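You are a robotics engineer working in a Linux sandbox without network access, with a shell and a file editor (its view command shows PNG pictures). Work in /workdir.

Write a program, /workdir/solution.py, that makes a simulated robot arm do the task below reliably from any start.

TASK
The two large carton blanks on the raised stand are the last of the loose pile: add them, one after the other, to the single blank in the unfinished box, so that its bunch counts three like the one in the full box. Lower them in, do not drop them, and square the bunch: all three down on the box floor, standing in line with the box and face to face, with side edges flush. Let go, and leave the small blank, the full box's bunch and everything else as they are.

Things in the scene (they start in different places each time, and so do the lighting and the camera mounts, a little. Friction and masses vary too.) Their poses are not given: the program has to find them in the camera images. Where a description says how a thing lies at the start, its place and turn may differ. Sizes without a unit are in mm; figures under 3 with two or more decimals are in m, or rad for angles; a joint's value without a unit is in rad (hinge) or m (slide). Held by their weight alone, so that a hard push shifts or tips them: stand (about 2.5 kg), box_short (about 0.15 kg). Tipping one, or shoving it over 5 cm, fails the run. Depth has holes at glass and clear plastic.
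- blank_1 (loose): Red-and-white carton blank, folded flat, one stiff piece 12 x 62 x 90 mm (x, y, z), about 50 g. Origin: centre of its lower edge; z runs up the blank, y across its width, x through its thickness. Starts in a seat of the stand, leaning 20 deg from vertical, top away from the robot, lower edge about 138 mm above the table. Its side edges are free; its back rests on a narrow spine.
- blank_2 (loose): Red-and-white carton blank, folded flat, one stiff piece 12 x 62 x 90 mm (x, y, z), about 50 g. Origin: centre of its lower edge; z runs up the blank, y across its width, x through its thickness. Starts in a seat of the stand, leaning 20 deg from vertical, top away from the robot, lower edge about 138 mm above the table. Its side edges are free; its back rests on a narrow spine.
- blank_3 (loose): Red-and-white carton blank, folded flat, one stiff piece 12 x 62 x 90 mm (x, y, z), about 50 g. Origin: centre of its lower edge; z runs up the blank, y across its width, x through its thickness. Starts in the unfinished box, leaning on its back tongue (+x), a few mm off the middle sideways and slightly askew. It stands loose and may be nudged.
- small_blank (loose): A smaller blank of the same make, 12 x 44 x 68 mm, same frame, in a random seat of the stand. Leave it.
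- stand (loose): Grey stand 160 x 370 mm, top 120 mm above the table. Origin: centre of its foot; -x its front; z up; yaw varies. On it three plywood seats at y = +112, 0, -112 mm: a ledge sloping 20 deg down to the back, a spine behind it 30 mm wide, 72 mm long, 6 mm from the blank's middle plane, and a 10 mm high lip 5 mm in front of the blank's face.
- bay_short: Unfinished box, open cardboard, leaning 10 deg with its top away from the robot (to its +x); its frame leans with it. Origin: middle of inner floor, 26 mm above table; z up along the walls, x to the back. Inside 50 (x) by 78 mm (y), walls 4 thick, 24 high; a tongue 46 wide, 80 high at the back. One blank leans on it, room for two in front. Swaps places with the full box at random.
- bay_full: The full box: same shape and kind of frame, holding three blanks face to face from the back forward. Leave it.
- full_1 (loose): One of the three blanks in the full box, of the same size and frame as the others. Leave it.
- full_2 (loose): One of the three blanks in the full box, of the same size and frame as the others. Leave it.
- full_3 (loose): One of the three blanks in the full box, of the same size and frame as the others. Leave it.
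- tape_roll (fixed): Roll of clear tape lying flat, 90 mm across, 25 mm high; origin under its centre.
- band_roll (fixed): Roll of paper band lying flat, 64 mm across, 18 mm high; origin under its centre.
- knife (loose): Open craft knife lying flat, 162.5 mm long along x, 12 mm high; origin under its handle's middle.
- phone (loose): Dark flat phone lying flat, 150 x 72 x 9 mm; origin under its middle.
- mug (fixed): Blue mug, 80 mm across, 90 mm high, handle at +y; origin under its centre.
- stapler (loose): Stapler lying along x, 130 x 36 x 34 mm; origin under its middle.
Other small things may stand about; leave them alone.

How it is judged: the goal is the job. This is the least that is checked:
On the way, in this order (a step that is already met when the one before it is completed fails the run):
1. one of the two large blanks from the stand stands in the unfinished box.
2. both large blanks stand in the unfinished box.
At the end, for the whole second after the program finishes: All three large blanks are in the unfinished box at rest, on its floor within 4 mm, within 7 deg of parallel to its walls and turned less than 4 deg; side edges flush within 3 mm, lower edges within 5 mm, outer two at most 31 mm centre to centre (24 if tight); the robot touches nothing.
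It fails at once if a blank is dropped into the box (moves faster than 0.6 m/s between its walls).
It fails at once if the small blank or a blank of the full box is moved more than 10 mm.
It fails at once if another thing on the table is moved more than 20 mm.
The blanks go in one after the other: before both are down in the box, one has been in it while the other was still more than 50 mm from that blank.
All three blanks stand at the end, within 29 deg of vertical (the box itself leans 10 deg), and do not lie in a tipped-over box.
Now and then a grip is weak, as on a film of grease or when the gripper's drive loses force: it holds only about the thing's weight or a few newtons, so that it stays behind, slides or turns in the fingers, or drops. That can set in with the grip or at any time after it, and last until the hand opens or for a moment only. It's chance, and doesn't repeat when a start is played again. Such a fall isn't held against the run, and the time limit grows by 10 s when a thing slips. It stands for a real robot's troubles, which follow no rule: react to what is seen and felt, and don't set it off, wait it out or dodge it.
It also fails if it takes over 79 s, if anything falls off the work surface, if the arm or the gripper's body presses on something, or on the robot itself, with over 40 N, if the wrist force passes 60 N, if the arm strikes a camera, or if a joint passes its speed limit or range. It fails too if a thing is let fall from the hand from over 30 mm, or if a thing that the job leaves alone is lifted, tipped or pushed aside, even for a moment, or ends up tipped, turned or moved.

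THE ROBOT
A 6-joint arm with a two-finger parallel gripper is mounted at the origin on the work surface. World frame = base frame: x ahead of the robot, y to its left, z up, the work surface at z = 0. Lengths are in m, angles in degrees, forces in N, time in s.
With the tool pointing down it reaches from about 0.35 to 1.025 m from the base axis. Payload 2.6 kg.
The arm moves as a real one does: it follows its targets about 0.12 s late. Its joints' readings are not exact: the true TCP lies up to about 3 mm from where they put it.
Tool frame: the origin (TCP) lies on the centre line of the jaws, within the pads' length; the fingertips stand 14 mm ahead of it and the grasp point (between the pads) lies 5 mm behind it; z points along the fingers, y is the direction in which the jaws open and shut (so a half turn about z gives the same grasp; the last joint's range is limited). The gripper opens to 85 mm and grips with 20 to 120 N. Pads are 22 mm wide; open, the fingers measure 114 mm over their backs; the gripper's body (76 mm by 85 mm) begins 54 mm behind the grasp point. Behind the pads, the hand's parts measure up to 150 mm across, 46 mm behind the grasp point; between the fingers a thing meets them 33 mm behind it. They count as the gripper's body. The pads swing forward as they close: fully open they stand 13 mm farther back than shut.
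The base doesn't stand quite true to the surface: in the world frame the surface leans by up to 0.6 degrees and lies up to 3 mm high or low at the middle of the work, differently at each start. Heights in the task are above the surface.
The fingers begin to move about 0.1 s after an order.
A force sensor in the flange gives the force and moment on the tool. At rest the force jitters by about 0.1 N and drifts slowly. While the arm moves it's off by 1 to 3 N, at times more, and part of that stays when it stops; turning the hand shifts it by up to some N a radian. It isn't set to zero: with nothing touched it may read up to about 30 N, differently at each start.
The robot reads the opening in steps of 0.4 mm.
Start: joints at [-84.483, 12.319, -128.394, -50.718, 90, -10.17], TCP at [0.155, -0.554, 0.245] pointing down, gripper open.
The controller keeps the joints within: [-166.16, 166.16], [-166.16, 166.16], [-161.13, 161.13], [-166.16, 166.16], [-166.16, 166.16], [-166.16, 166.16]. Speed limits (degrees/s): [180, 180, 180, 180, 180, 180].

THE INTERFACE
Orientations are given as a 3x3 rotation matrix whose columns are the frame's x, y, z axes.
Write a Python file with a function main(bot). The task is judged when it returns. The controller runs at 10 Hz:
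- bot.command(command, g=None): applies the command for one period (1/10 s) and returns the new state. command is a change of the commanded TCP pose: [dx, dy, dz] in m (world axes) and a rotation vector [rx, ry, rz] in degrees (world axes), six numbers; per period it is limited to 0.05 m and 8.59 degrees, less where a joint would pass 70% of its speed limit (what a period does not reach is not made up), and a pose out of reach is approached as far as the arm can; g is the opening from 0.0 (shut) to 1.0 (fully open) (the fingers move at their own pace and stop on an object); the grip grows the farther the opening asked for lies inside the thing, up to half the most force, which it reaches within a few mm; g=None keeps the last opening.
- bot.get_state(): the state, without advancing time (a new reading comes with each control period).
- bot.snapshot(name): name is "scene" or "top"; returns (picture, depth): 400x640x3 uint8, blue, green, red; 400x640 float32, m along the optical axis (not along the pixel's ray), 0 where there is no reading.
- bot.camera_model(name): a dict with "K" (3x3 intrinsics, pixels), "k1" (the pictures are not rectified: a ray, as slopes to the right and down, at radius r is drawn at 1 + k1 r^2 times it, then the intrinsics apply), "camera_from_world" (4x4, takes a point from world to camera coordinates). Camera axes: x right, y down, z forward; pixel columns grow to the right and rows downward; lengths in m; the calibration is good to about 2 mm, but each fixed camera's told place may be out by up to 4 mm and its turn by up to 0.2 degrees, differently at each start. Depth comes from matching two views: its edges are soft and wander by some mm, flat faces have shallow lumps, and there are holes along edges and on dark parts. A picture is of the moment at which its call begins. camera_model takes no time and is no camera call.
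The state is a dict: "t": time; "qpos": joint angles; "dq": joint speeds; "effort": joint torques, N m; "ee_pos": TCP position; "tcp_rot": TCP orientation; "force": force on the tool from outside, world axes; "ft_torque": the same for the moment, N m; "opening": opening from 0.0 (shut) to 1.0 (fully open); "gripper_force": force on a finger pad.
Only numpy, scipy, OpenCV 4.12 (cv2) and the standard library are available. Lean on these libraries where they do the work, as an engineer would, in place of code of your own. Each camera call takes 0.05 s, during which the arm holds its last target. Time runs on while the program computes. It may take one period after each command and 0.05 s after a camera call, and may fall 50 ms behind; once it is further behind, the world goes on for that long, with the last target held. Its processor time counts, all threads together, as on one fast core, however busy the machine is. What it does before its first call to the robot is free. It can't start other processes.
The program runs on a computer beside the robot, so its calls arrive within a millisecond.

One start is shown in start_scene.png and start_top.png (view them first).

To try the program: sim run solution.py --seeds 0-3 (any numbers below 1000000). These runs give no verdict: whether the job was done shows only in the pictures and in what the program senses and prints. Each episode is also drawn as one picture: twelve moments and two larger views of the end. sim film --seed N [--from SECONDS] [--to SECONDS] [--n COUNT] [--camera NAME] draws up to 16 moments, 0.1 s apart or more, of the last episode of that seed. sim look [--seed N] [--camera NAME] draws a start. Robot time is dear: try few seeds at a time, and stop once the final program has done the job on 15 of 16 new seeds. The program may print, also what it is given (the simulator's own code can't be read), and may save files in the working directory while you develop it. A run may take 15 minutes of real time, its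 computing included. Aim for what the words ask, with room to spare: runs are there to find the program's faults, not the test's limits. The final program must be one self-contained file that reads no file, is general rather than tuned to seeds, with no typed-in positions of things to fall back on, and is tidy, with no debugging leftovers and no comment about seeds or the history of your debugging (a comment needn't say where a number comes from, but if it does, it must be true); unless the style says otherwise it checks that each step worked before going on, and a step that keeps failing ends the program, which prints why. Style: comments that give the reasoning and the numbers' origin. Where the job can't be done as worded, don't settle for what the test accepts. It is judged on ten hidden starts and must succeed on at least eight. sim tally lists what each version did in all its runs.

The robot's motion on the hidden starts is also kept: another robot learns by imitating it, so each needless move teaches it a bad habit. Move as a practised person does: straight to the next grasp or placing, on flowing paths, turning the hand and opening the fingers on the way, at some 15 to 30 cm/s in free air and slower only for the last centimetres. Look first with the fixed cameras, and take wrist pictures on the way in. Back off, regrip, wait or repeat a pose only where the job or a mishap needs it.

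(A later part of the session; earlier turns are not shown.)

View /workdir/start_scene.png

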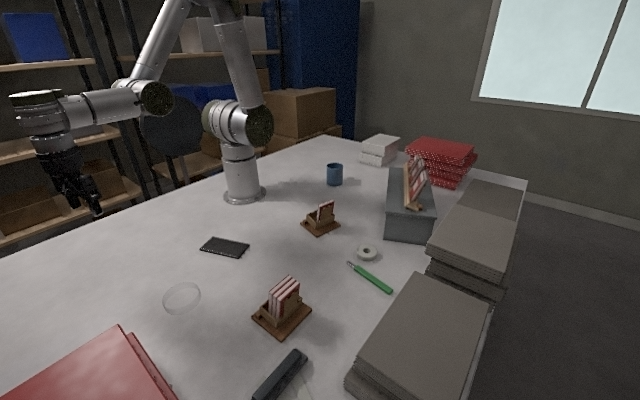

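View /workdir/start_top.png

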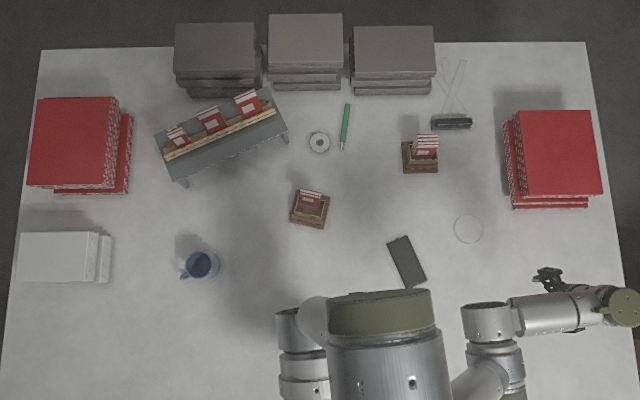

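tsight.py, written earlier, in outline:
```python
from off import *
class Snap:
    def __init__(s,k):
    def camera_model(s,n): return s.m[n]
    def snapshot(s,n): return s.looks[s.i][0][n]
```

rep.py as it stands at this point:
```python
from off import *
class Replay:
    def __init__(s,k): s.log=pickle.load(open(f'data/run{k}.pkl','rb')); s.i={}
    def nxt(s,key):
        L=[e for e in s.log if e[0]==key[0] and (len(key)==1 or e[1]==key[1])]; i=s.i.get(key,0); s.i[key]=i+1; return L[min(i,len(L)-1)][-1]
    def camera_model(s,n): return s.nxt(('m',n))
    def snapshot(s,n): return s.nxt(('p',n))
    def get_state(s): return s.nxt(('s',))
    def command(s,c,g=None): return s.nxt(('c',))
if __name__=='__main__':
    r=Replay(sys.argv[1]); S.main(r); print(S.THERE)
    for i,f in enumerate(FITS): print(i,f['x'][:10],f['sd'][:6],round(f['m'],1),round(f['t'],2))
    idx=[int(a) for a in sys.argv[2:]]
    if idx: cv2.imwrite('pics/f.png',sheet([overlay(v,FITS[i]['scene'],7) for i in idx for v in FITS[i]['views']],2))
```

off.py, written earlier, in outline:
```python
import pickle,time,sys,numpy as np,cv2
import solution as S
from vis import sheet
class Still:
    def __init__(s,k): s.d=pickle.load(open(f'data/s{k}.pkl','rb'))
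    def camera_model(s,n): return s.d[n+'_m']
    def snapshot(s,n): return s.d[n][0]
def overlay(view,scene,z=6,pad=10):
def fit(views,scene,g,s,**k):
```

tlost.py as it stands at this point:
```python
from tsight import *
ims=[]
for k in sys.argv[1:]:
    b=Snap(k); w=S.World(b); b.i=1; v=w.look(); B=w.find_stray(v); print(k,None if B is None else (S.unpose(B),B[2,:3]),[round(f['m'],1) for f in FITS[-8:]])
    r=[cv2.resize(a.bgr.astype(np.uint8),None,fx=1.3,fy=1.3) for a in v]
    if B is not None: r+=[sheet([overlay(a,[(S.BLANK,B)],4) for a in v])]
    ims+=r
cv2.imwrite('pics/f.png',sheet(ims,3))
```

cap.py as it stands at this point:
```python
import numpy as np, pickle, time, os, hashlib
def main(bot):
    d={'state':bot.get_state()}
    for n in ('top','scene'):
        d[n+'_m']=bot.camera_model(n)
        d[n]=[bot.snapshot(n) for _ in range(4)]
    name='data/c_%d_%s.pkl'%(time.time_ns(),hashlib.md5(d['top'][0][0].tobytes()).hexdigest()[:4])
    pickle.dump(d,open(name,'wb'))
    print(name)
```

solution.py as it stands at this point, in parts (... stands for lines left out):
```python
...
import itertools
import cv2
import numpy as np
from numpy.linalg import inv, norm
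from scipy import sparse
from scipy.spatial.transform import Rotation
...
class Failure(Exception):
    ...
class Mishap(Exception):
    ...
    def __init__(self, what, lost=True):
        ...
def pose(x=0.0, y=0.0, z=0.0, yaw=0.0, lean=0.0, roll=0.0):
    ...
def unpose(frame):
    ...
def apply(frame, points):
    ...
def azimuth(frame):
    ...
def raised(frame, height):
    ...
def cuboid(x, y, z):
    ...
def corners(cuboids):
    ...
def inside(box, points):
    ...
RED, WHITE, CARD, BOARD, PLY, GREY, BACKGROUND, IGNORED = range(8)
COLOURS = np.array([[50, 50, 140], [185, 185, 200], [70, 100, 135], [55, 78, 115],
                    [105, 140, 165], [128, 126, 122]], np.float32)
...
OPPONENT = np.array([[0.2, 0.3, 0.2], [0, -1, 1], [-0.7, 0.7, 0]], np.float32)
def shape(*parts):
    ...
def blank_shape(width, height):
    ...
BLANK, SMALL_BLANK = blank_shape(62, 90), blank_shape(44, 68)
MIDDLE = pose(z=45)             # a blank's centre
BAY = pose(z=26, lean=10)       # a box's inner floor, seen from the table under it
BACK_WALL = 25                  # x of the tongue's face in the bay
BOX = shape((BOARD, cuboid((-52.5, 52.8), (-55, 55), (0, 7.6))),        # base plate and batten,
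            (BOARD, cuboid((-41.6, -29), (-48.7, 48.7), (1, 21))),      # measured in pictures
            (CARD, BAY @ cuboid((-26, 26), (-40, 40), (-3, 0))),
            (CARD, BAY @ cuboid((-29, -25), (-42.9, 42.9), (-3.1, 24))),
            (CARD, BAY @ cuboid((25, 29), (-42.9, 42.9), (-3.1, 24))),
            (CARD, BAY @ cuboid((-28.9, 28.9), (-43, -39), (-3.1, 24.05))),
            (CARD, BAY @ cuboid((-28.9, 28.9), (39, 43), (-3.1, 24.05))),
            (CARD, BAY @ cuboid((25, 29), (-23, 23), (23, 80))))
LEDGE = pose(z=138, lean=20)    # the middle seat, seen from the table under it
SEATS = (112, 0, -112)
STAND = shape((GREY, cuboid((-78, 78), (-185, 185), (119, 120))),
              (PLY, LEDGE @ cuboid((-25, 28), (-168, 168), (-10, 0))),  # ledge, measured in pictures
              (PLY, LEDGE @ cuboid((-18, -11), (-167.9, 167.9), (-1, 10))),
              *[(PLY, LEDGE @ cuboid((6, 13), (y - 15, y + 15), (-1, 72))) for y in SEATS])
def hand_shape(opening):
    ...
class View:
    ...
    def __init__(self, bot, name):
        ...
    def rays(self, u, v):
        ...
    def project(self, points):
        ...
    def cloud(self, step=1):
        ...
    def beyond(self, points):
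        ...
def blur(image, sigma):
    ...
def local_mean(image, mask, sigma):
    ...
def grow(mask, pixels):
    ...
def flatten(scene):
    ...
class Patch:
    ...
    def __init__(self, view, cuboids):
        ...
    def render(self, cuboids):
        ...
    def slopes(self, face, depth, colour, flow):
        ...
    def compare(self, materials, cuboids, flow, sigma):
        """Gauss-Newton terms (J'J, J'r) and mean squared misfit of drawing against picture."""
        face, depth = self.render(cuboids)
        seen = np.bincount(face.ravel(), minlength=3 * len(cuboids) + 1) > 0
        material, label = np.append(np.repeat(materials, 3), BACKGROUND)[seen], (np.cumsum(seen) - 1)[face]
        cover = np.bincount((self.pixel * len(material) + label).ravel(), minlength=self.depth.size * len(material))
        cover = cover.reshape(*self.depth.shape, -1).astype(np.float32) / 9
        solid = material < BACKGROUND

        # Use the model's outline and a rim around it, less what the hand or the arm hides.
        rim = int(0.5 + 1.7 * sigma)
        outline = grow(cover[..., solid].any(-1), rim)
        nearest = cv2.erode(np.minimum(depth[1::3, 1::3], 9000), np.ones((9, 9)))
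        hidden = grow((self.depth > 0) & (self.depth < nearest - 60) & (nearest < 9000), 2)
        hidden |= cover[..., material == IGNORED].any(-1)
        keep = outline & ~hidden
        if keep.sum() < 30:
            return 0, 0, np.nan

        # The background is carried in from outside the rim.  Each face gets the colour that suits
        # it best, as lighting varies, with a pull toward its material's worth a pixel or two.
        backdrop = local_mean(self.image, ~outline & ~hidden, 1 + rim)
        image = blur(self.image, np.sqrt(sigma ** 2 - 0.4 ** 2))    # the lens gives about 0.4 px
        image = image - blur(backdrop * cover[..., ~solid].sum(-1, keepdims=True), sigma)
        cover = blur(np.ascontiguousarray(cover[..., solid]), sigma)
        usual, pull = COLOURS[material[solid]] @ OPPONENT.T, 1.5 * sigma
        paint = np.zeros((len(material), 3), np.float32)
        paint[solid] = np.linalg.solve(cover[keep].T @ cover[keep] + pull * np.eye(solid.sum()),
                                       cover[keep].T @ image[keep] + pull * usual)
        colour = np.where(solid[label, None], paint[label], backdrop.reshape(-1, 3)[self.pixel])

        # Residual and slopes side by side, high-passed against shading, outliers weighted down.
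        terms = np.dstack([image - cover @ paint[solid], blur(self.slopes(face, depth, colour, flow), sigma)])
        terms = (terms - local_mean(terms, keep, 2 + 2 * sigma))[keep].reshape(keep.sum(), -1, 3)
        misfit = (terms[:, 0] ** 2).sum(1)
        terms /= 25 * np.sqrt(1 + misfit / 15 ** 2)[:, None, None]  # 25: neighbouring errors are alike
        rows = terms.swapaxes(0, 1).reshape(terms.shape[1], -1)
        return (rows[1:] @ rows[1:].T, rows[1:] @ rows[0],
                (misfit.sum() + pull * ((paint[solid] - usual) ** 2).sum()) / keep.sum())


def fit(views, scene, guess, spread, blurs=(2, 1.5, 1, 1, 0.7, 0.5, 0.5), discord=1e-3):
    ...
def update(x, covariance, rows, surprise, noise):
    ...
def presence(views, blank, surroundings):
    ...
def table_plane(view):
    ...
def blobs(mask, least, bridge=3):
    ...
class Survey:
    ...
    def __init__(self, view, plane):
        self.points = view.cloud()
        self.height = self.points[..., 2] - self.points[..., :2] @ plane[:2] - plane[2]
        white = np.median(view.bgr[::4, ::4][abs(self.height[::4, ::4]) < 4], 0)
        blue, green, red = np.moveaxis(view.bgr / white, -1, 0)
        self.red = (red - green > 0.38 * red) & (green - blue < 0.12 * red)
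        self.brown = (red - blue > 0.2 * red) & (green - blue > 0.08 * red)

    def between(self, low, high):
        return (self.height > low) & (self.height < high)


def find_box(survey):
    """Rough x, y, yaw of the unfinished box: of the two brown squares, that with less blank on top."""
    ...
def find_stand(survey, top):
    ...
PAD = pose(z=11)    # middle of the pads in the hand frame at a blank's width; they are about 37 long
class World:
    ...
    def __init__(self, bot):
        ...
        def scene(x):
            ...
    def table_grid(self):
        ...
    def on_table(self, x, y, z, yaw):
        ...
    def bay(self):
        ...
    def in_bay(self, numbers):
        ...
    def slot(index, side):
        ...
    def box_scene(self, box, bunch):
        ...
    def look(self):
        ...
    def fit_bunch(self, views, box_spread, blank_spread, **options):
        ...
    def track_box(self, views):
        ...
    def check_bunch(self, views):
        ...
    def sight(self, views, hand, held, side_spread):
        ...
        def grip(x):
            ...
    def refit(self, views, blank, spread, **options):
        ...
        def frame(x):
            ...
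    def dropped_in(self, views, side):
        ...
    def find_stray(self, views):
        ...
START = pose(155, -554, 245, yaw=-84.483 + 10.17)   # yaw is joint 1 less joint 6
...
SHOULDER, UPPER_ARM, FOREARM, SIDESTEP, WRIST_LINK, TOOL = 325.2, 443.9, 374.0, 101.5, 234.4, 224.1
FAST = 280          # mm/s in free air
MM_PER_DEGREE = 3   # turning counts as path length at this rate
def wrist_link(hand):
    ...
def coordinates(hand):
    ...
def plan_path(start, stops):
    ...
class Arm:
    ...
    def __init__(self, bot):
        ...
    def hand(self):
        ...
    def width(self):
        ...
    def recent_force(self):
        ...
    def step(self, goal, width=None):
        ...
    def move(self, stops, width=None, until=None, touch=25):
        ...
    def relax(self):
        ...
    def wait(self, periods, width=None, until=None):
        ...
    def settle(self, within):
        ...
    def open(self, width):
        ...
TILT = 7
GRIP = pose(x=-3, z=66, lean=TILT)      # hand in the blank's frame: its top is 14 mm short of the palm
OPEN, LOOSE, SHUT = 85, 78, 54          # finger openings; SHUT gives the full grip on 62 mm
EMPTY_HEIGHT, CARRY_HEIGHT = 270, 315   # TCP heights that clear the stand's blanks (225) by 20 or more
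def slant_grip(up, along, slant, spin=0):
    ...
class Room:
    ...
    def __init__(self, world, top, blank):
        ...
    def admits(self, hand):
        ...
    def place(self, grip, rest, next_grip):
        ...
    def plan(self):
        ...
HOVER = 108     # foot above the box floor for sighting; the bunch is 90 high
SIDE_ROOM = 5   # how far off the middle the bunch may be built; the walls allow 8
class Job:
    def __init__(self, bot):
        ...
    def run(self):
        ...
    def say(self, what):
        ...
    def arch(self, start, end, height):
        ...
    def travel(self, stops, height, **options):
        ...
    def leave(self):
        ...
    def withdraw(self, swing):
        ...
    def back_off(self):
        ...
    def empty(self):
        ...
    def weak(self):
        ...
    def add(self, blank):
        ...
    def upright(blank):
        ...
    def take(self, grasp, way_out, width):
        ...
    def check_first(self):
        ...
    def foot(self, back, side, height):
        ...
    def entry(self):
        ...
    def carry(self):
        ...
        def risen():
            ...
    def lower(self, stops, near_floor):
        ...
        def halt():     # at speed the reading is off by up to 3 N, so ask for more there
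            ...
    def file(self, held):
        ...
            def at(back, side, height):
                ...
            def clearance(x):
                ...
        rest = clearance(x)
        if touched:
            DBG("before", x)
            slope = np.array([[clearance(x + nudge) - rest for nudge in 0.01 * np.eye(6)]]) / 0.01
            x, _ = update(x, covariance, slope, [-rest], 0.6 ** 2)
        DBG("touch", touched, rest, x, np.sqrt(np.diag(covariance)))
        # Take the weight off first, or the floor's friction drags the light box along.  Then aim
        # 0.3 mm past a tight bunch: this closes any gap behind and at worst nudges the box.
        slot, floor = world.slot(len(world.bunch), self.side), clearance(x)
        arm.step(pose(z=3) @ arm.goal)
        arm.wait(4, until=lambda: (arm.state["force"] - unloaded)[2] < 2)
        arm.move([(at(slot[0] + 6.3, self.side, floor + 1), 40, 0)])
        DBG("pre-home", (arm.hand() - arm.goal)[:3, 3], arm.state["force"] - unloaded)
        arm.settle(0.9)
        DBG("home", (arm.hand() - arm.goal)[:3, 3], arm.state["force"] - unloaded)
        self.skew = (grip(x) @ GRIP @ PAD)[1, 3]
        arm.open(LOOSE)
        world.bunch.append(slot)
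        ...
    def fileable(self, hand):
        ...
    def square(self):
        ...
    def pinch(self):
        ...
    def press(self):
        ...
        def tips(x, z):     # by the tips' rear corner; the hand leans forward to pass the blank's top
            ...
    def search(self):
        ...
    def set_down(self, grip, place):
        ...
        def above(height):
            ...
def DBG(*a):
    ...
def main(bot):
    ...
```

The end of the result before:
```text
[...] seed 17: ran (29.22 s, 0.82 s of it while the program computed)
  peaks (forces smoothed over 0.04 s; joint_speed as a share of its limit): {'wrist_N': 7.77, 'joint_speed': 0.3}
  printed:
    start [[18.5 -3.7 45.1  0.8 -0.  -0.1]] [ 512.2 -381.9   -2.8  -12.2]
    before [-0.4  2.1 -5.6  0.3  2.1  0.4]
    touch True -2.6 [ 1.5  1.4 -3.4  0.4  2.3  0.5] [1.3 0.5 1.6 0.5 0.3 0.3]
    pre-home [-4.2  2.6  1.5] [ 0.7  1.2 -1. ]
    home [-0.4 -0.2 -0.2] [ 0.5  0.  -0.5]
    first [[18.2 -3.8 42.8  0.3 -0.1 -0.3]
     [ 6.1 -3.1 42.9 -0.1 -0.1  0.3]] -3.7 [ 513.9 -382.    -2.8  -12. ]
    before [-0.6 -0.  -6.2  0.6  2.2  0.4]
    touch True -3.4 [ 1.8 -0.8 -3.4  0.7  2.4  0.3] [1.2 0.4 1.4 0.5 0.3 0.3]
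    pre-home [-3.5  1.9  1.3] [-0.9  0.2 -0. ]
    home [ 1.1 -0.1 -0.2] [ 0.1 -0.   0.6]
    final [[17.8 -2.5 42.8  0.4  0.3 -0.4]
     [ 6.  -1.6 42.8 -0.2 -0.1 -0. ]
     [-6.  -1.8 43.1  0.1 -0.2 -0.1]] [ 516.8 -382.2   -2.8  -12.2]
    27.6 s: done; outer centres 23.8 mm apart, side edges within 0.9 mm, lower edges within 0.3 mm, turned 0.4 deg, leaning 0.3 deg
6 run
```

```bash
cd /workdir; export OMP_NUM_THREADS=1 OPENBLAS_NUM_THREADS=1; cat > t15.py <<'E'
from tsight import *
b=Snap(15); v=S.View(b,'top'); sv=S.Survey(v,S.table_plane(v))
m=v.bgr.astype(np.uint8).copy(); m[sv.red&sv.between(140,225)]=(0,255,0); m[sv.brown&sv.between(115,165)]=(255,0,0)
A=cv2.resize(np.hstack([v.bgr.astype(np.uint8),m])[:260],None,fx=1.5,fy=1.5)
b=Snap(17); w=S.World(b); r=[overlay(a,FITS[0]['scene'],7) for a in FITS[0]['views']]
for a,p in zip(FITS[0]['views'],w.places): a.place=p
r=[overlay(a,FITS[0]['scene'],7) for a in FITS[0]['views']]
print([p-np.linalg.inv(b.camera_model(n)['camera_from_world'])[:3,3]*1e3 for p,n in zip(w.places,('top','scene'))])
for i in range(3):
    v=w.look(); w.fit_bunch(v,[20, 20, 3, 10], [0.7, 5, 0.3, 2, 0.7, 0.3],discord=3); print(w.box,w.bunch,v[0].place-w.places[0],FITS[-1]['m']); w.places=[a.place for a in v]
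r+=[overlay(a,FITS[-1]['scene'],7) for a in v]
cv2.imwrite('pics/f.png',sheet([A,sheet(r,2)]))
E
python t15.py
cat > tfoot.py <<'E'
from rep import *
import io,contextlib
k=sys.argv[1]
o=S.Job.lower; st={}
def lower(s,stops,nf):
    r=o(s,stops,nf); st['on']=14; st['job']=s; st['nf']=sys._getframe(1); return r
S.Job.lower=lower
os_=S.Arm.step
def step(s,g,w=None):
    os_(s,g,w)
    if st.get('on',0)>0:
        st['on']-=1; L=st['nf'].f_locals; G=L['grip'](L['x']); W=np.linalg.inv(st['job'].world.bay())
        print('%.1f'%s.state['t'],'foot',S.apply(W@s.hand()@G,[6,0,0]),'goal',S.apply(W@g@G,[6,0,0]),'lean',S.unpose(W@s.hand()@G)[4].round(1),s.state['force']-L['unloaded'],round(s.width()))
S.Arm.step=step; S.DBG=lambda *a:0
S.main(Replay(k))
E
python tfoot.py 12; python tfoot.py 16 | head -14
```

View /workdir/pics/f.png

```text
[array([ 1.5, -1.8,  0. ]), array([-1.5,  1.8, -0. ])]
[ 513.  -382.    -4.4  -12.3] [array([18.7, -4. , 45.1,  1.2,  0.1, -0.1])] [ 0.5  0.  -0.2] 7.743232737139276
[ 513.  -382.1   -4.5  -12.3] [array([18.6, -4. , 45.1,  1.2, -0. , -0. ])] [-0.  0. -0.] 7.773661608454939
[ 513.  -382.1   -4.5  -12.3] [array([18.7, -4. , 45.1,  1.2, -0.1,  0. ])] [ 0.  0. -0.] 7.76808194655112
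9.0 foot [6.7 5.1 1.8] goal [5.4 5.4 4.7] lean -6.7 [-1.2  1.6  5.9] 61
9.1 foot [6.2 5.2 1.9] goal [5.4 5.4 4.7] lean -6.7 [1.  0.3 1.2] 61
9.2 foot [5.2 5.8 1.9] goal [7.6 4.7 4.2] lean -6.5 [0.5 0.4 0.4] 61
9.3 foot [5.2 5.8 1.9] goal [11.   3.7  3.4] lean -6.5 [ 0.2  0.5 -0. ] 61
9.4 foot [8.9 3.5 5.3] goal [13.2  3.   2.8] lean -6.8 [-0.7  0.7 -0.6] 61
9.5 foot [13.1  1.5  7.3] goal [13.2  3.   2.8] lean -7.1 [ 0.4 -0.3  0.6] 61
9.6 foot [12.8  3.   3.7] goal [13.2  3.   2.8] lean -6.9 [ 0.5  0.9 -0.5] 61
9.7 foot [13.8  3.4  2.5] goal [13.2  3.   2.8] lean -7.0 [-0.5  0.4 -0.1] 61
9.8 foot [14.2  3.5  2.6] goal [13.2  3.   2.8] lean -7.0 [-0.4  0.6 -0.3] 61
9.9 foot [14.5  3.3  3. ] goal [13.2  3.   2.8] lean -7.1 [0.3 0.  0.2] 74
10.0 foot [14.4  3.4  2.8] goal [13.2  3.   2.8] lean -7.0 [-0.   0.8  0.2] 78
10.1 foot [14.3  3.3  2.8] goal [13.2  3.   6.3] lean -7.0 [0.1 0.3 0.1] 78
10.2 foot [13.2  3.5  4.4] goal [13.   3.1 16.4] lean -6.9 [ 0.7  0.3 -0.7] 85
10.3 foot [ 9.9  4.8 11.9] goal [12.8  3.1 33.4] lean -6.6 [ 0.5 -0.1 -1.5] 85
18.5 foot [-3.3  2.9  1.9] goal [-4.4  3.1  4.9] lean -6.8 [-1.4  2.6 11.5] 61
18.6 foot [-4.4  3.1  1.8] goal [-4.4  3.1  4.9] lean -6.6 [ 1.7 -1.   5. ] 61
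18.7 foot [-5.2  3.6  1.7] goal [-4.4  3.1  4.9] lean -6.5 [ 2.7 -0.5  4.4] 61
18.8 foot [-6.4  4.3  1.8] goal [-4.4  3.1  4.9] lean -6.3 [0.4 0.3 0.3] 61
18.9 foot [-5.6  3.6  3.6] goal [-2.9  3.   4.3] lean -6.3 [-0.4  0.   0.1] 61
19.0 foot [-3.5  2.4  5.4] goal [-0.3  2.8  3.4] lean -6.5 [ 0.4  0.1 -0.3] 61
19.1 foot [-0.7  2.2  7.3] goal [1.2 2.7 2.9] lean -6.9 [-0.5  0.7  1. ] 61
19.2 foot [1.4 2.3 6. ] goal [1.2 2.7 2.9] lean -7.1 [-0.6  1.2  0.5] 61
19.3 foot [2.1 2.7 3.9] goal [1.2 2.7 2.9] lean -7.1 [-0.7  0.5  0.2] 61
19.4 foot [2.6 2.6 3.1] goal [1.2 2.7 2.9] lean -7.1 [-0.4  0.6  0.5] 61
19.5 foot [2.7 2.5 3.3] goal [1.2 2.7 2.9] lean -7.1 [-0.4  0.5  0.1] 61
19.6 foot [2.7 2.5 3.2] goal [1.2 2.7 2.9] lean -7.1 [-0.3  0.5  0.1] 61
19.7 foot [2.  2.9 2.7] goal [1.2 2.7 2.9] lean -7.1 [0.1 0.  0.3] 61
19.8 foot [1.7 3.1 2.6] goal [1.2 2.7 2.9] lean -7.1 [ 1.1 -0.4  1.4] 61
23.8 s: done; outer centres 24.0 mm apart, side edges within 0.3 mm, lower edges within 0.4 mm, turned 0.4 deg, leaning 0.5 deg
9.8 foot [ 8.6 -1.1  1.6] goal [ 7.4 -0.6  4.6] lean -7.2 [0.9 0.4 8. ] 61
9.9 foot [6.5 0.8 1.8] goal [ 7.4 -0.6  4.6] lean -6.9 [-0.6  1.5  0.4] 61
10.0 foot [6.2 0.6 3. ] goal [ 9.  -1.   4.1] lean -6.9 [-0.3  0.5  1.1] 61
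10.1 foot [7. 0. 3.] goal [11.6 -1.7  3.1] lean -6.8 [-1.2  0.5  0.2] 61
10.2 foot [11.2 -2.7  5.4] goal [13.2 -2.1  2.5] lean -7.1 [-1.2 -0.1 -0.2] 61
10.3 foot [14.2 -3.7  6.2] goal [13.2 -2.1  2.5] lean -7.2 [-0.4  0.3  1.1] 61
10.4 foot [13.5 -1.7  3.1] goal [13.2 -2.1  2.5] lean -6.9 [-0.8  0.7 -0.5] 61
10.5 foot [14.3 -2.2  2.3] goal [13.2 -2.1  2.5] lean -7.0 [-0.6  0.8  1.1] 61
10.6 foot [14.5 -2.3  2.5] goal [13.2 -2.1  2.5] lean -7.1 [-0.6  0.7  1.7] 74
10.7 foot [14.4 -2.2  2.3] goal [13.2 -2.1  2.5] lean -7.0 [-0.3  0.6  1.3] 78
10.8 foot [13.8 -1.7  2. ] goal [13.2 -2.1  6. ] lean -7.0 [-1.   0.9  0.5] 78
10.9 foot [12.3 -0.9  4.6] goal [13.  -2.  16.2] lean -6.8 [-0.4  0.6  1. ] 85
11.0 foot [ 9.4  1.7 12. ] goal [12.7 -1.8 33.4] lean -6.5 [-0.9  0.9 -0.6] 85
11.1 foot [ 9.6  1.5 28.1] goal [12.7 -0.3 53.7] lean -6.6 [-1.9  0.1  0.5] 85
```

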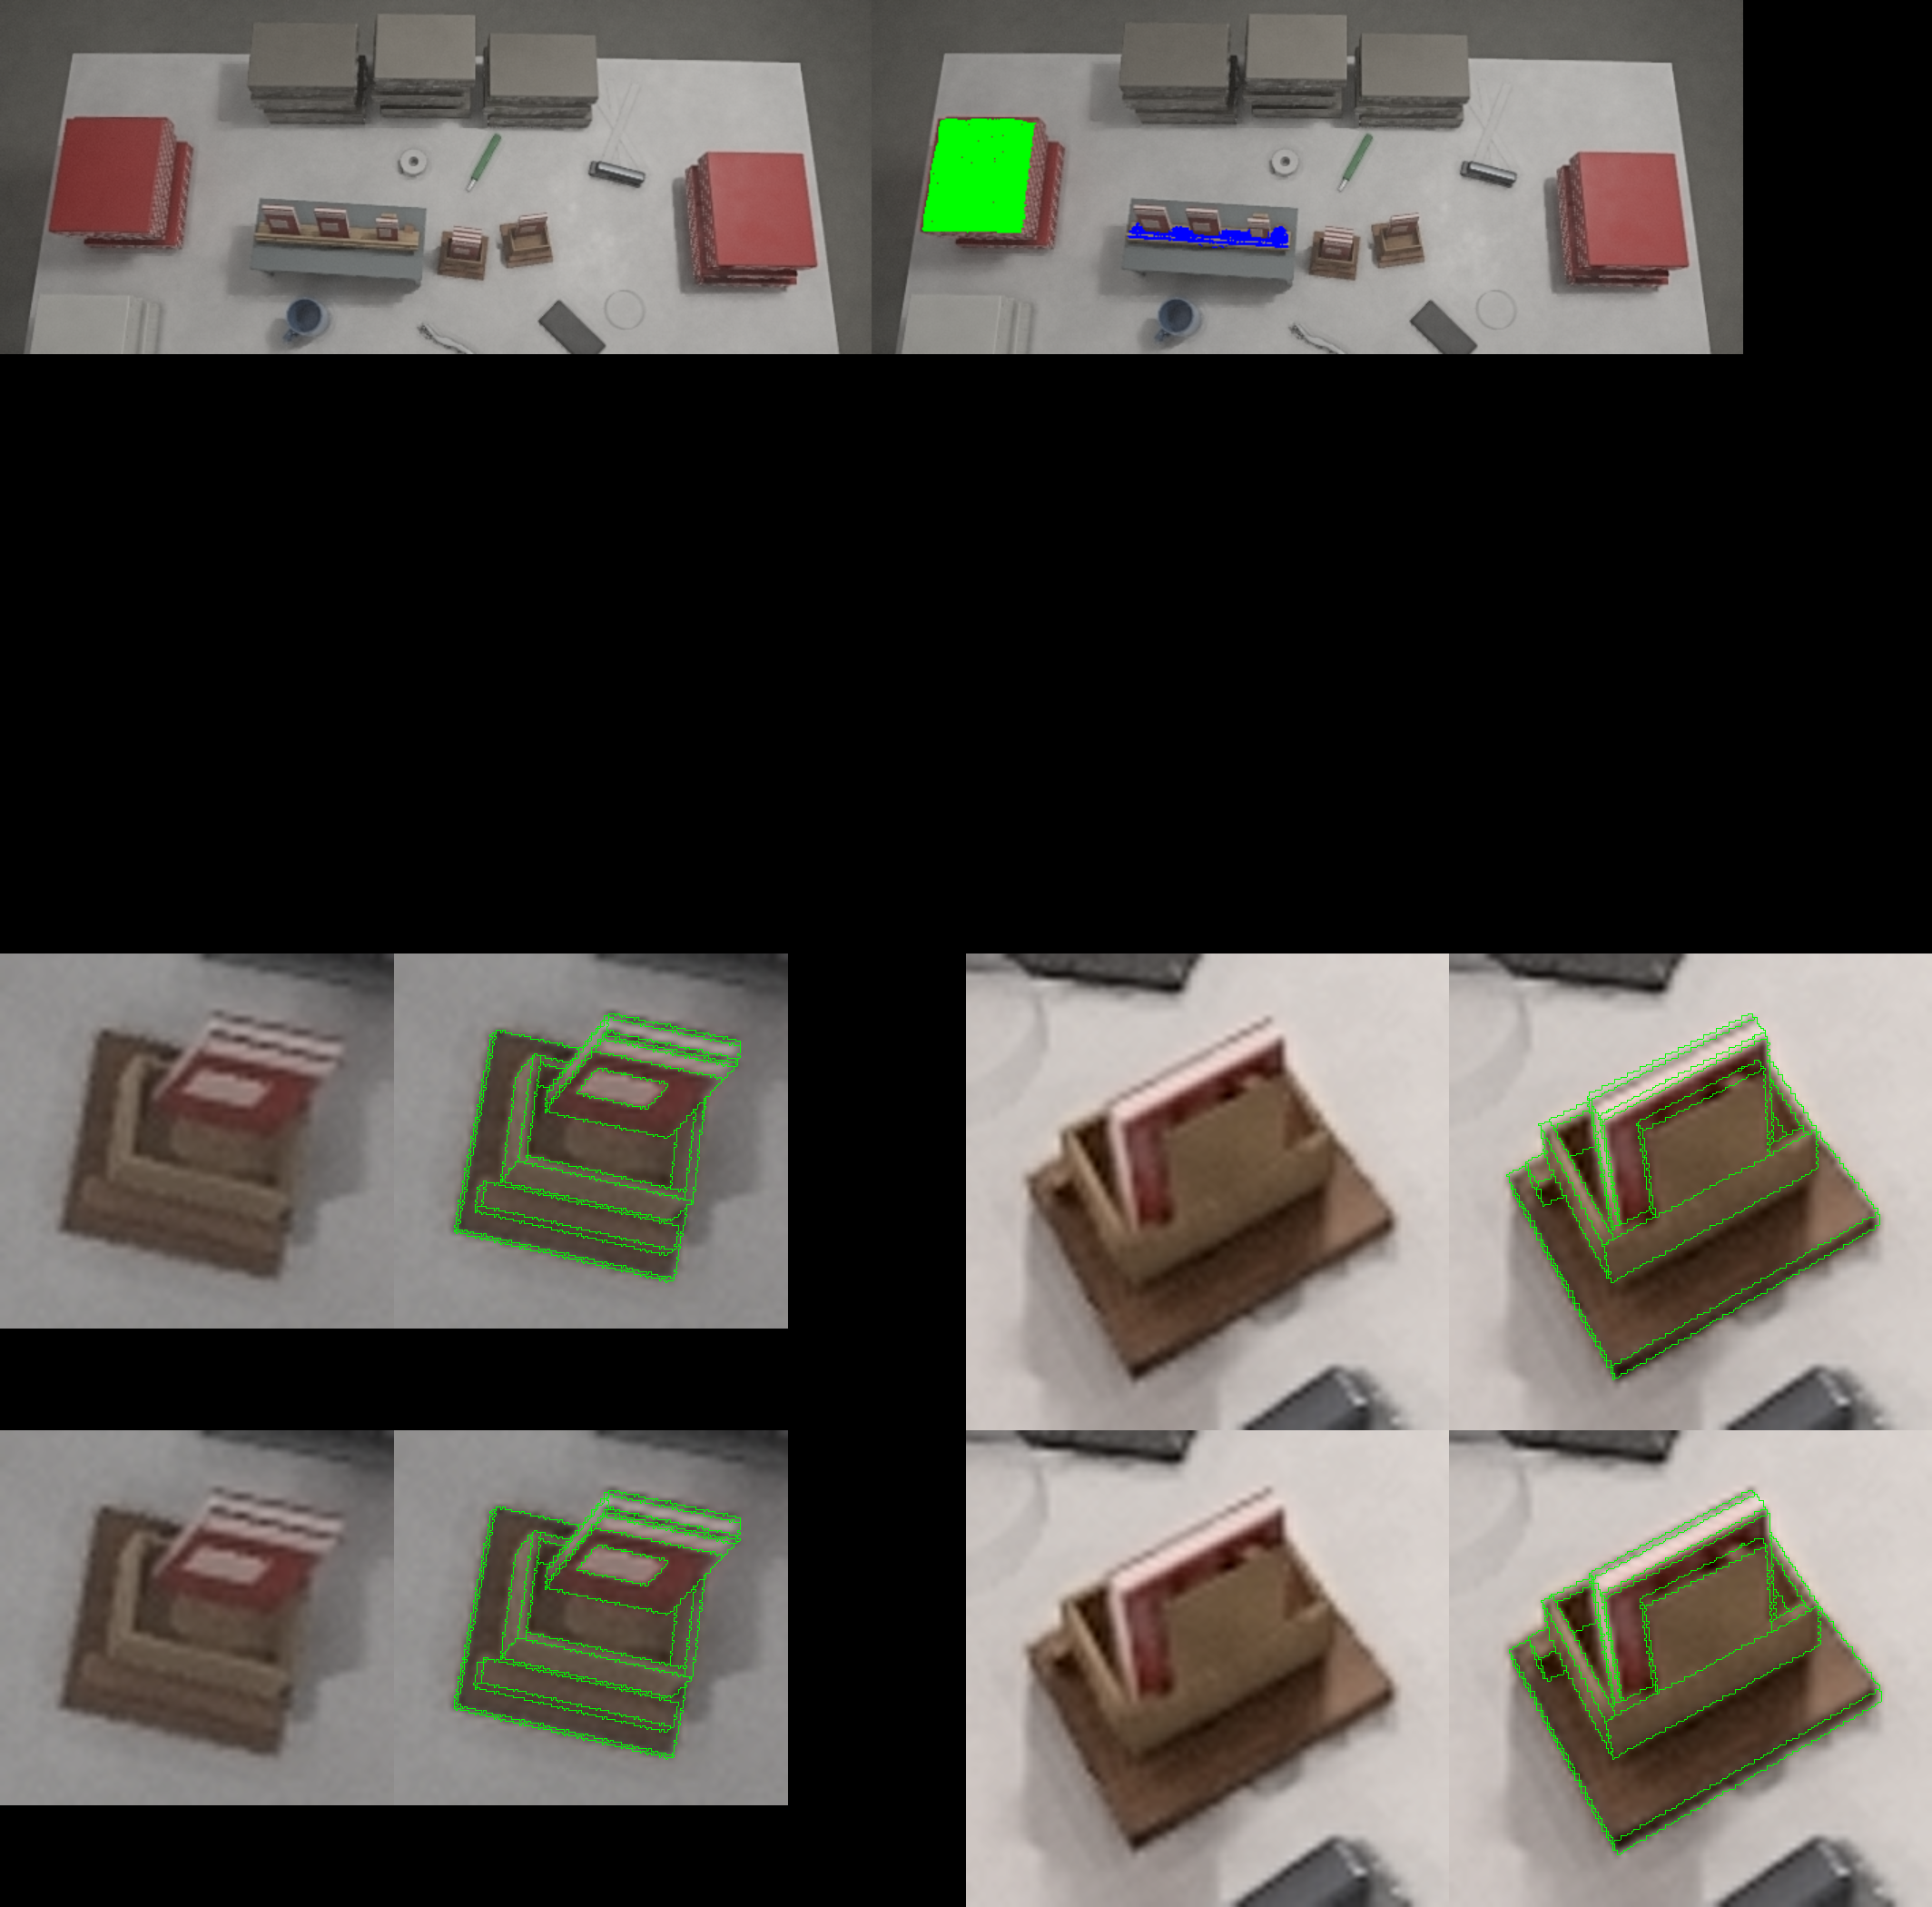

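```bash
cd /workdir; export OMP_NUM_THREADS=1 OPENBLAS_NUM_THREADS=1; sed -i 's/for _ in range(4)\]/for _ in range(1)]/' cap.py
sim run cap.py --seeds 15,17-45 | awk '/^seed/{s=$2; sub(":","",s)} /data\/c_/{print "mv",$1,"data/s" s ".pkl"}' | sh
python - <<'E'
s=open('solution.py').read()
def rep(a,b):
    global s
    assert a in s,a
    s=s.replace(a,b)
def between(a,b,new):
    global s
    i=s.index(a); j=s.index(b,i); s=s[:i]+new+s[j:]
between("        self.red = (red","    def between(",'''        # By hue, which glare leaves alone: green's place from blue (0) to red (1) is about 0.05
        # on a blank and 0.5 on cardboard and plywood.
        warm, hue = red - blue > 0.14 * red, (green - blue) / np.maximum(red - blue, 1e-3)
        self.red, self.brown = warm & (hue < 0.25), warm & (hue > 0.25) & (hue < 0.85)

''')
between("        paint = np.zeros((len(material), 3)","        terms = (terms - local_mean",'''        to_paint = np.linalg.solve(cover[keep].T @ cover[keep] + pull * np.eye(solid.sum(), dtype=np.float32),
                                   cover[keep].T)
        paint = np.zeros((len(material), 3), np.float32)
        paint[solid] = usual + to_paint @ (image - cover @ usual)[keep]
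        colour = np.where(solid[label, None], paint[label], backdrop.reshape(-1, 3)[self.pixel])
        slopes = blur(self.slopes(face, depth, colour, flow), sigma)
        slopes -= cover @ (to_paint @ slopes[keep])     # less what repainting would take up

        # Residual and slopes side by side, high-passed against shading, outliers weighted down.
        terms = np.dstack([image - cover @ paint[solid], slopes])
''')
rep("slot[0] + 6.3","slot[0] + 6 - 1.2")
rep('''Then aim
        # 0.3 mm past a tight bunch: this closes any gap behind and at worst nudges the box.''','''Then aim
        # 1.2 mm short of a tight bunch: the foot was seen to end some 2 mm past its aim (mostly the
        # arm's overshoot), so this closes every gap and nudges the box by about 1 mm.''')
open('solution.py','w').write(s)
E
cat > tstart.py <<'E'
from off import *
import glob,re
from multiprocessing import Pool
def job(k):
    b=Still(k); S.THERE.clear(); t=time.process_time()
    try: w=S.World(b)
    except S.Failure as e: return '%d FAIL %s'%(k,e)
    t=time.process_time()-t; f0,f1=FITS[-2:]; v=f0['views']; box=w.box.copy()
    # convergence: refit from the result
    x=S.fit(v,lambda x:[(S.STAND,w.stand@S.pose(*x[:4]))]+[(s,w.stand@S.pose(*x[:4])@np.linalg.inv(w.stand)@fr@S.pose(y=x[4+i])) for i,(s,fr) in enumerate(f1['scene'][1:])],np.zeros(7),[9]*7,blurs=(1,.7,.7,.7))[0]
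    v=w.look(); w.fit_bunch(v,[9,9,9,9],[0.7, 5, 0.3, 2, 0.7, 0.3],blurs=(.7,.5,.5,.5,.5))
    px=np.concatenate([(lambda uv:v[0].bgr[uv[:,1],uv[:,0]])(v[0].project(S.apply(B,[[-6,y,z] for y in(-22,-18) for z in range(20,65,4)])).round().astype(int)) for B in w.seated])
    wh=np.median(v[0].bgr[abs(w.first.height)<4],0); bl,g,r=np.median(px/wh,0)
    return '%2d %.2fs box %s moved %s conv %.1f y3 %.1f | stand %s moved %s conv %.1f | %s sat %.2f hue %.2f m %.0f %.0f'%(k,t,box,(f0['x']-f0['g'])[:4],abs(w.box-box).max(),f0['x'][5],f1['x'][:4],np.abs(f1['x']-f1['g']).max().round(1),np.abs(x).max(),S.THERE[:3],(r-bl)/r,(g-bl)/(r-bl),f0['m'],f1['m'])
ks=sorted(int(re.findall(r'\d+',f)[0]) for f in glob.glob('data/s*.pkl'))
print('\n'.join(Pool(4).map(job,ks)))
E
python tstart.py
```

```text
 0 0.48s box [525.7 -18.    5.3 -16.5] moved [-5.5  1.5  5.3 -0.9] conv 0.2 y3 5.6 | stand [565.1 357.4  11.5  40.4] moved 6.1 conv 0.5 | [0.79, 0.81, 0.84] sat 0.52 hue -0.02 m 8 12
 1 0.41s box [ 541.4 -110.9   -4.    -6.3] moved [-3.  -1.6 -4.  -0.1] conv 0.1 y3 -1.1 | stand [475.4 198.   -1.1  16.2] moved 4.2 conv 0.6 | [0.79, 0.91, 0.93] sat 0.54 hue 0.02 m 9 11
 2 0.41s box [ 401.3 -302.    -1.5   -7.2] moved [-3.3  2.5 -1.5  0.9] conv 0.2 y3 2.0 | stand [571.2 259.8   4.9  17.7] moved 4.2 conv 0.4 | [0.9, 0.79, 0.84] sat 0.47 hue 0.00 m 9 10
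 3 0.36s box [ 429.2 -147.1   -1.9  -17.4] moved [ 0.7  1.6 -1.9  0.8] conv 0.1 y3 2.9 | stand [565.7 128.8   1.5   4.6] moved 1.5 conv 0.2 | [0.9, 0.91, 0.88] sat 0.48 hue 0.01 m 10 11
 4 0.36s box [489.    9.7   3.5   3.3] moved [-0.5  1.7  3.5 -1.6] conv 0.1 y3 5.2 | stand [493.5 284.    3.8   4. ] moved 4.0 conv 0.5 | [0.82, 0.84, 0.92] sat 0.53 hue 0.02 m 8 9
 5 0.48s box [ 612.4 -294.6   -3.   -17.3] moved [ 0.1  1.6 -3.   0.7] conv 0.2 y3 5.5 | stand [526.2 276.3   2.9  44.8] moved 4.8 conv 0.3 | [0.87, 0.88, 0.84] sat 0.49 hue 0.01 m 9 12
 6 0.47s box [ 590.8 -352.6    1.     1.1] moved [-1.2  2.8  1.  -0.1] conv 0.1 y3 3.8 | stand [557.3 219.6   2.5  16.9] moved 2.8 conv 0.3 | [0.92, 0.84, 0.89] sat 0.52 hue 0.02 m 7 9
 7 0.41s box [410.5 -90.7   0.9 -12.7] moved [-0.6  2.7  0.9 -1.2] conv 0.2 y3 5.0 | stand [621.5 315.9   6.3  -1.4] moved 2.1 conv 0.1 | [0.84, 0.89, 0.8] sat 0.46 hue -0.00 m 9 10
 8 0.42s box [ 513.  -335.    -2.     8.9] moved [ 1.3 -1.8 -2.  -0.3] conv 0.0 y3 -1.7 | stand [447.6 199.   -2.5   8. ] moved 1.9 conv 0.1 | [0.88, 0.9, 0.93] sat 0.55 hue -0.01 m 7 8
 9 0.43s box [589.6  -5.    0.9  -9.3] moved [-5.9  1.   0.9 -1. ] conv 0.3 y3 0.1 | stand [577.5 309.3   3.2  36.4] moved 7.3 conv 0.5 | [0.86, 0.75, 0.79] sat 0.54 hue -0.01 m 10 12
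10 0.40s box [ 489.2 -247.9    0.2    6.9] moved [-1.7  3.9  0.2  1. ] conv 0.2 y3 1.2 | stand [600.5 279.1   4.1  17.5] moved 3.6 conv 0.3 | [0.87, 0.84, 0.72] sat 0.50 hue 0.01 m 8 9
11 0.39s box [406.8 -97.4  -2.5 -15.1] moved [-0.3 -0.1 -2.5  0.1] conv 0.0 y3 1.8 | stand [539.3 116.9  -2.   19.1] moved 2.3 conv 0.2 | [0.8, 0.88, 0.83] sat 0.56 hue 0.02 m 8 8
15 0.39s box [ 502.4 -221.2   -4.5    9. ] moved [ 0.3 -1.6 -4.5 -1.1] conv 0.0 y3 -3.6 | stand [480.5 204.4   0.1  -2.7] moved 2.1 conv 0.2 | [0.85, 0.88, 0.88] sat 0.34 hue 0.03 m 8 7
17 0.47s box [ 512.9 -382.    -4.3  -12.3] moved [ 3.1 -2.9 -4.3  0.6] conv 0.1 y3 -4.0 | stand [570.2 283.    3.6  32.5] moved 2.6 conv 0.3 | [0.89, 0.83, 0.79] sat 0.46 hue 0.02 m 8 10
18 0.44s box [423.9 -97.6  -0.8   3.8] moved [-0.3 -0.1 -0.8 -0.1] conv 0.0 y3 1.3 | stand [464.9 190.3   1.5  39.5] moved 1.7 conv 0.1 | [0.85, 0.9, 0.88] sat 0.53 hue -0.02 m 8 9
19 0.41s box [ 494.4 -268.3   -1.   -15.7] moved [-4.2 -2.  -1.   0.2] conv 0.3 y3 5.0 | stand [448.  256.    3.2  30.9] moved 2.6 conv 0.1 | [0.82, 0.87, 0.88] sat 0.48 hue 0.04 m 11 8
20 0.43s box [ 592.1 -300.7    4.1   -3.7] moved [-3.7  1.   4.1 -2.3] conv 0.1 y3 -3.1 | stand [518.  223.6  -0.2  42.1] moved 5.6 conv 0.7 | [0.92, 0.92, 0.92] sat 0.56 hue -0.02 m 8 9
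21 0.42s box [ 556.1 -175.     3.3   -4.4] moved [ 0.2 -2.   3.3  0.1] conv 0.2 y3 0.9 | stand [527.8 204.2   3.9  20.5] moved 4.3 conv 0.2 | [0.92, 0.87, 0.82] sat 0.28 hue 0.02 m 9 10
22 0.48s box [ 539.1 -189.9    0.1  -12.1] moved [-1.1  3.2  0.1  1.6] conv 0.2 y3 0.2 | stand [475.4 279.8   0.3  39.1] moved 3.7 conv 0.1 | [0.85, 0.86, 0.82] sat 0.52 hue -0.03 m 9 10
23 0.38s box [572.  -79.4   3.6 -16.8] moved [-0.5  2.7  3.6  0.8] conv 0.2 y3 -2.9 | stand [589.4 211.9   3.2   4.4] moved 1.9 conv 0.2 | [0.87, 0.86, 0.88] sat 0.49 hue 0.04 m 8 9
24 0.40s box [ 436.3 -257.7   -5.2    1.1] moved [-1.8  1.4 -5.2  0.1] conv 0.1 y3 -5.0 | stand [565.  264.4   0.4  -1. ] moved 1.3 conv 0.2 | [0.9, 0.91, 0.92] sat 0.50 hue 0.01 m 9 11
25 0.45s box [ 442.3 -204.8   -2.8   -6.2] moved [-1.7 -0.3 -2.8  1. ] conv 0.0 y3 -5.3 | stand [604.8 258.   -3.9  36.6] moved 4.5 conv 0.2 | [0.9, 0.88, 0.91] sat 0.46 hue 0.01 m 7 7
26 0.38s box [548.8  28.8  -3.1   9. ] moved [ 2.4  1.6 -3.1 -0.1] conv 0.1 y3 -3.1 | stand [504.3 293.9  -1.8  15.4] moved 1.6 conv 0.1 | [0.8, 0.87, 0.84] sat 0.51 hue 0.02 m 8 10
27 0.44s box [452.  -99.8   2.1 -17.1] moved [ 0.3  2.1  2.1 -1. ] conv 0.1 y3 5.4 | stand [533.2 295.9   5.6  34. ] moved 1.5 conv 0.4 | [0.82, 0.84, 0.88] sat 0.45 hue 0.02 m 9 9
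28 0.39s box [ 568.  -344.5    0.2   -6.9] moved [ 5.4 -3.3  0.2  0.4] conv 0.1 y3 5.1 | stand [592.6 297.5   2.4   7.1] moved 5.2 conv 0.2 | [0.91, 0.9, 0.89] sat 0.53 hue 0.01 m 9 8
29 0.41s box [ 622.6 -252.4   -0.4   -7.9] moved [ 1.8 -0.5 -0.4 -0.7] conv 0.0 y3 -3.4 | stand [508.9 252.4  -3.   23.7] moved 3.0 conv 0.5 | [0.88, 0.75, 0.85] sat 0.51 hue 0.00 m 9 11
30 0.40s box [507.6 -58.5  -3.  -12.5] moved [ 2.7  1.3 -3.  -0.6] conv 0.1 y3 4.4 | stand [610.6 229.2  -2.9  34.1] moved 3.0 conv 0.1 | [0.81, 0.82, 0.81] sat 0.51 hue 0.03 m 9 9
31 0.42s box [ 582.4 -225.7    4.5   -2.4] moved [-4.  -0.8  4.5  0.6] conv 0.1 y3 1.4 | stand [547.7 171.3   6.4   3.4] moved 3.3 conv 0.4 | [0.86, 0.89, 0.88] sat 0.56 hue 0.01 m 7 7
32 0.39s box [ 399.5 -204.8    0.7    0.1] moved [-2.6 -0.9  0.7 -0.6] conv 0.1 y3 -5.4 | stand [378.7 333.4   1.7   9.6] moved 5.4 conv 0.8 | [0.85, 0.86, 0.87] sat 0.53 hue 0.02 m 9 11
33 0.40s box [ 473.3 -297.9    0.5  -15.2] moved [-3.4  2.5  0.5  0.8] conv 0.1 y3 -3.3 | stand [405.3 267.3   0.3   1.6] moved 2.6 conv 0.3 | [0.88, 0.89, 0.91] sat 0.53 hue -0.00 m 8 10
34 0.48s box [ 564.2 -263.8   -1.7    3.9] moved [-0.4 -0.9 -1.7 -1.8] conv 0.1 y3 -2.8 | stand [476.5 362.9   0.8  37.9] moved 1.4 conv 0.1 | [0.89, 0.86, 0.85] sat 0.42 hue 0.01 m 7 7
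35 0.44s box [ 433.1 -300.6   -1.4    2.1] moved [ 0.7 -2.  -1.4  0.1] conv 0.1 y3 4.8 | stand [430.5 308.2   1.5  18.4] moved 2.4 conv 0.1 | [0.87, 0.92, 0.93] sat 0.49 hue 0.01 m 7 10
36 0.45s box [572.4 -13.6   0.4   9. ] moved [ 2.5  2.5  0.4 -0.1] conv 0.1 y3 -1.2 | stand [451.9 240.    1.9  27.9] moved 1.7 conv 0.1 | [0.85, 0.82, 0.89] sat 0.41 hue 0.00 m 9 8
37 0.44s box [606.5 -76.   -2.   -2.5] moved [ 3.   1.1 -2.   0.1] conv 0.2 y3 -6.1 | stand [484.1 250.8  -4.8  17.1] moved 2.5 conv 0.3 | [0.87, 0.83, 0.88] sat 0.54 hue 0.01 m 8 10
38 0.47s box [ 581.6 -140.9    0.1   -2.4] moved [-1.8 -1.9  0.1 -0. ] conv 0.1 y3 1.8 | stand [479.4 228.1  -1.6  34.1] moved 3.8 conv 0.2 | [0.91, 0.88, 0.88] sat 0.43 hue 0.03 m 8 7
39 0.44s box [ 387.3 -290.9   -2.3    6.9] moved [ 2.5  1.  -2.3  0.5] conv 0.2 y3 -1.0 | stand [507.1 291.7   4.2  25. ] moved 3.3 conv 0.2 | [0.87, 0.84, 0.78] sat 0.52 hue -0.01 m 9 7
40 0.44s box [ 454.8 -160.5    1.4  -13.1] moved [1.  5.2 1.4 0.7] conv 0.1 y3 -2.8 | stand [452.5 382.8   2.3  41.3] moved 3.8 conv 0.4 | [0.81, 0.73, 0.78] sat 0.47 hue 0.02 m 8 11
41 FAIL the two boxes were not both found
42 0.38s box [ 423.8 -366.7    1.     4.5] moved [-0.3 -2.7  1.  -0.9] conv 0.0 y3 -5.4 | stand [440.4 198.3   4.7  15.5] moved 2.3 conv 0.2 | [0.87, 0.83, 0.85] sat 0.36 hue 0.03 m 8 8
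43 0.47s box [550.3  28.2   4.2  -3.3] moved [-1.   1.8  4.2  0. ] conv 0.2 y3 3.1 | stand [572.8 307.    6.5  41.8] moved 2.6 conv 0.1 | [0.88, 0.88, 0.77] sat 0.57 hue 0.01 m 8 9
44 0.41s box [ 636.4 -161.1   -0.   -11.8] moved [ 0.7  1.8 -0.  -0.4] conv 0.1 y3 -2.7 | stand [527.2 174.2  -1.9   2.8] moved 3.2 conv 0.5 | [0.83, 0.82, 0.85] sat 0.50 hue 0.03 m 10 10
45 FAIL the large blanks are not seen in their seats
```

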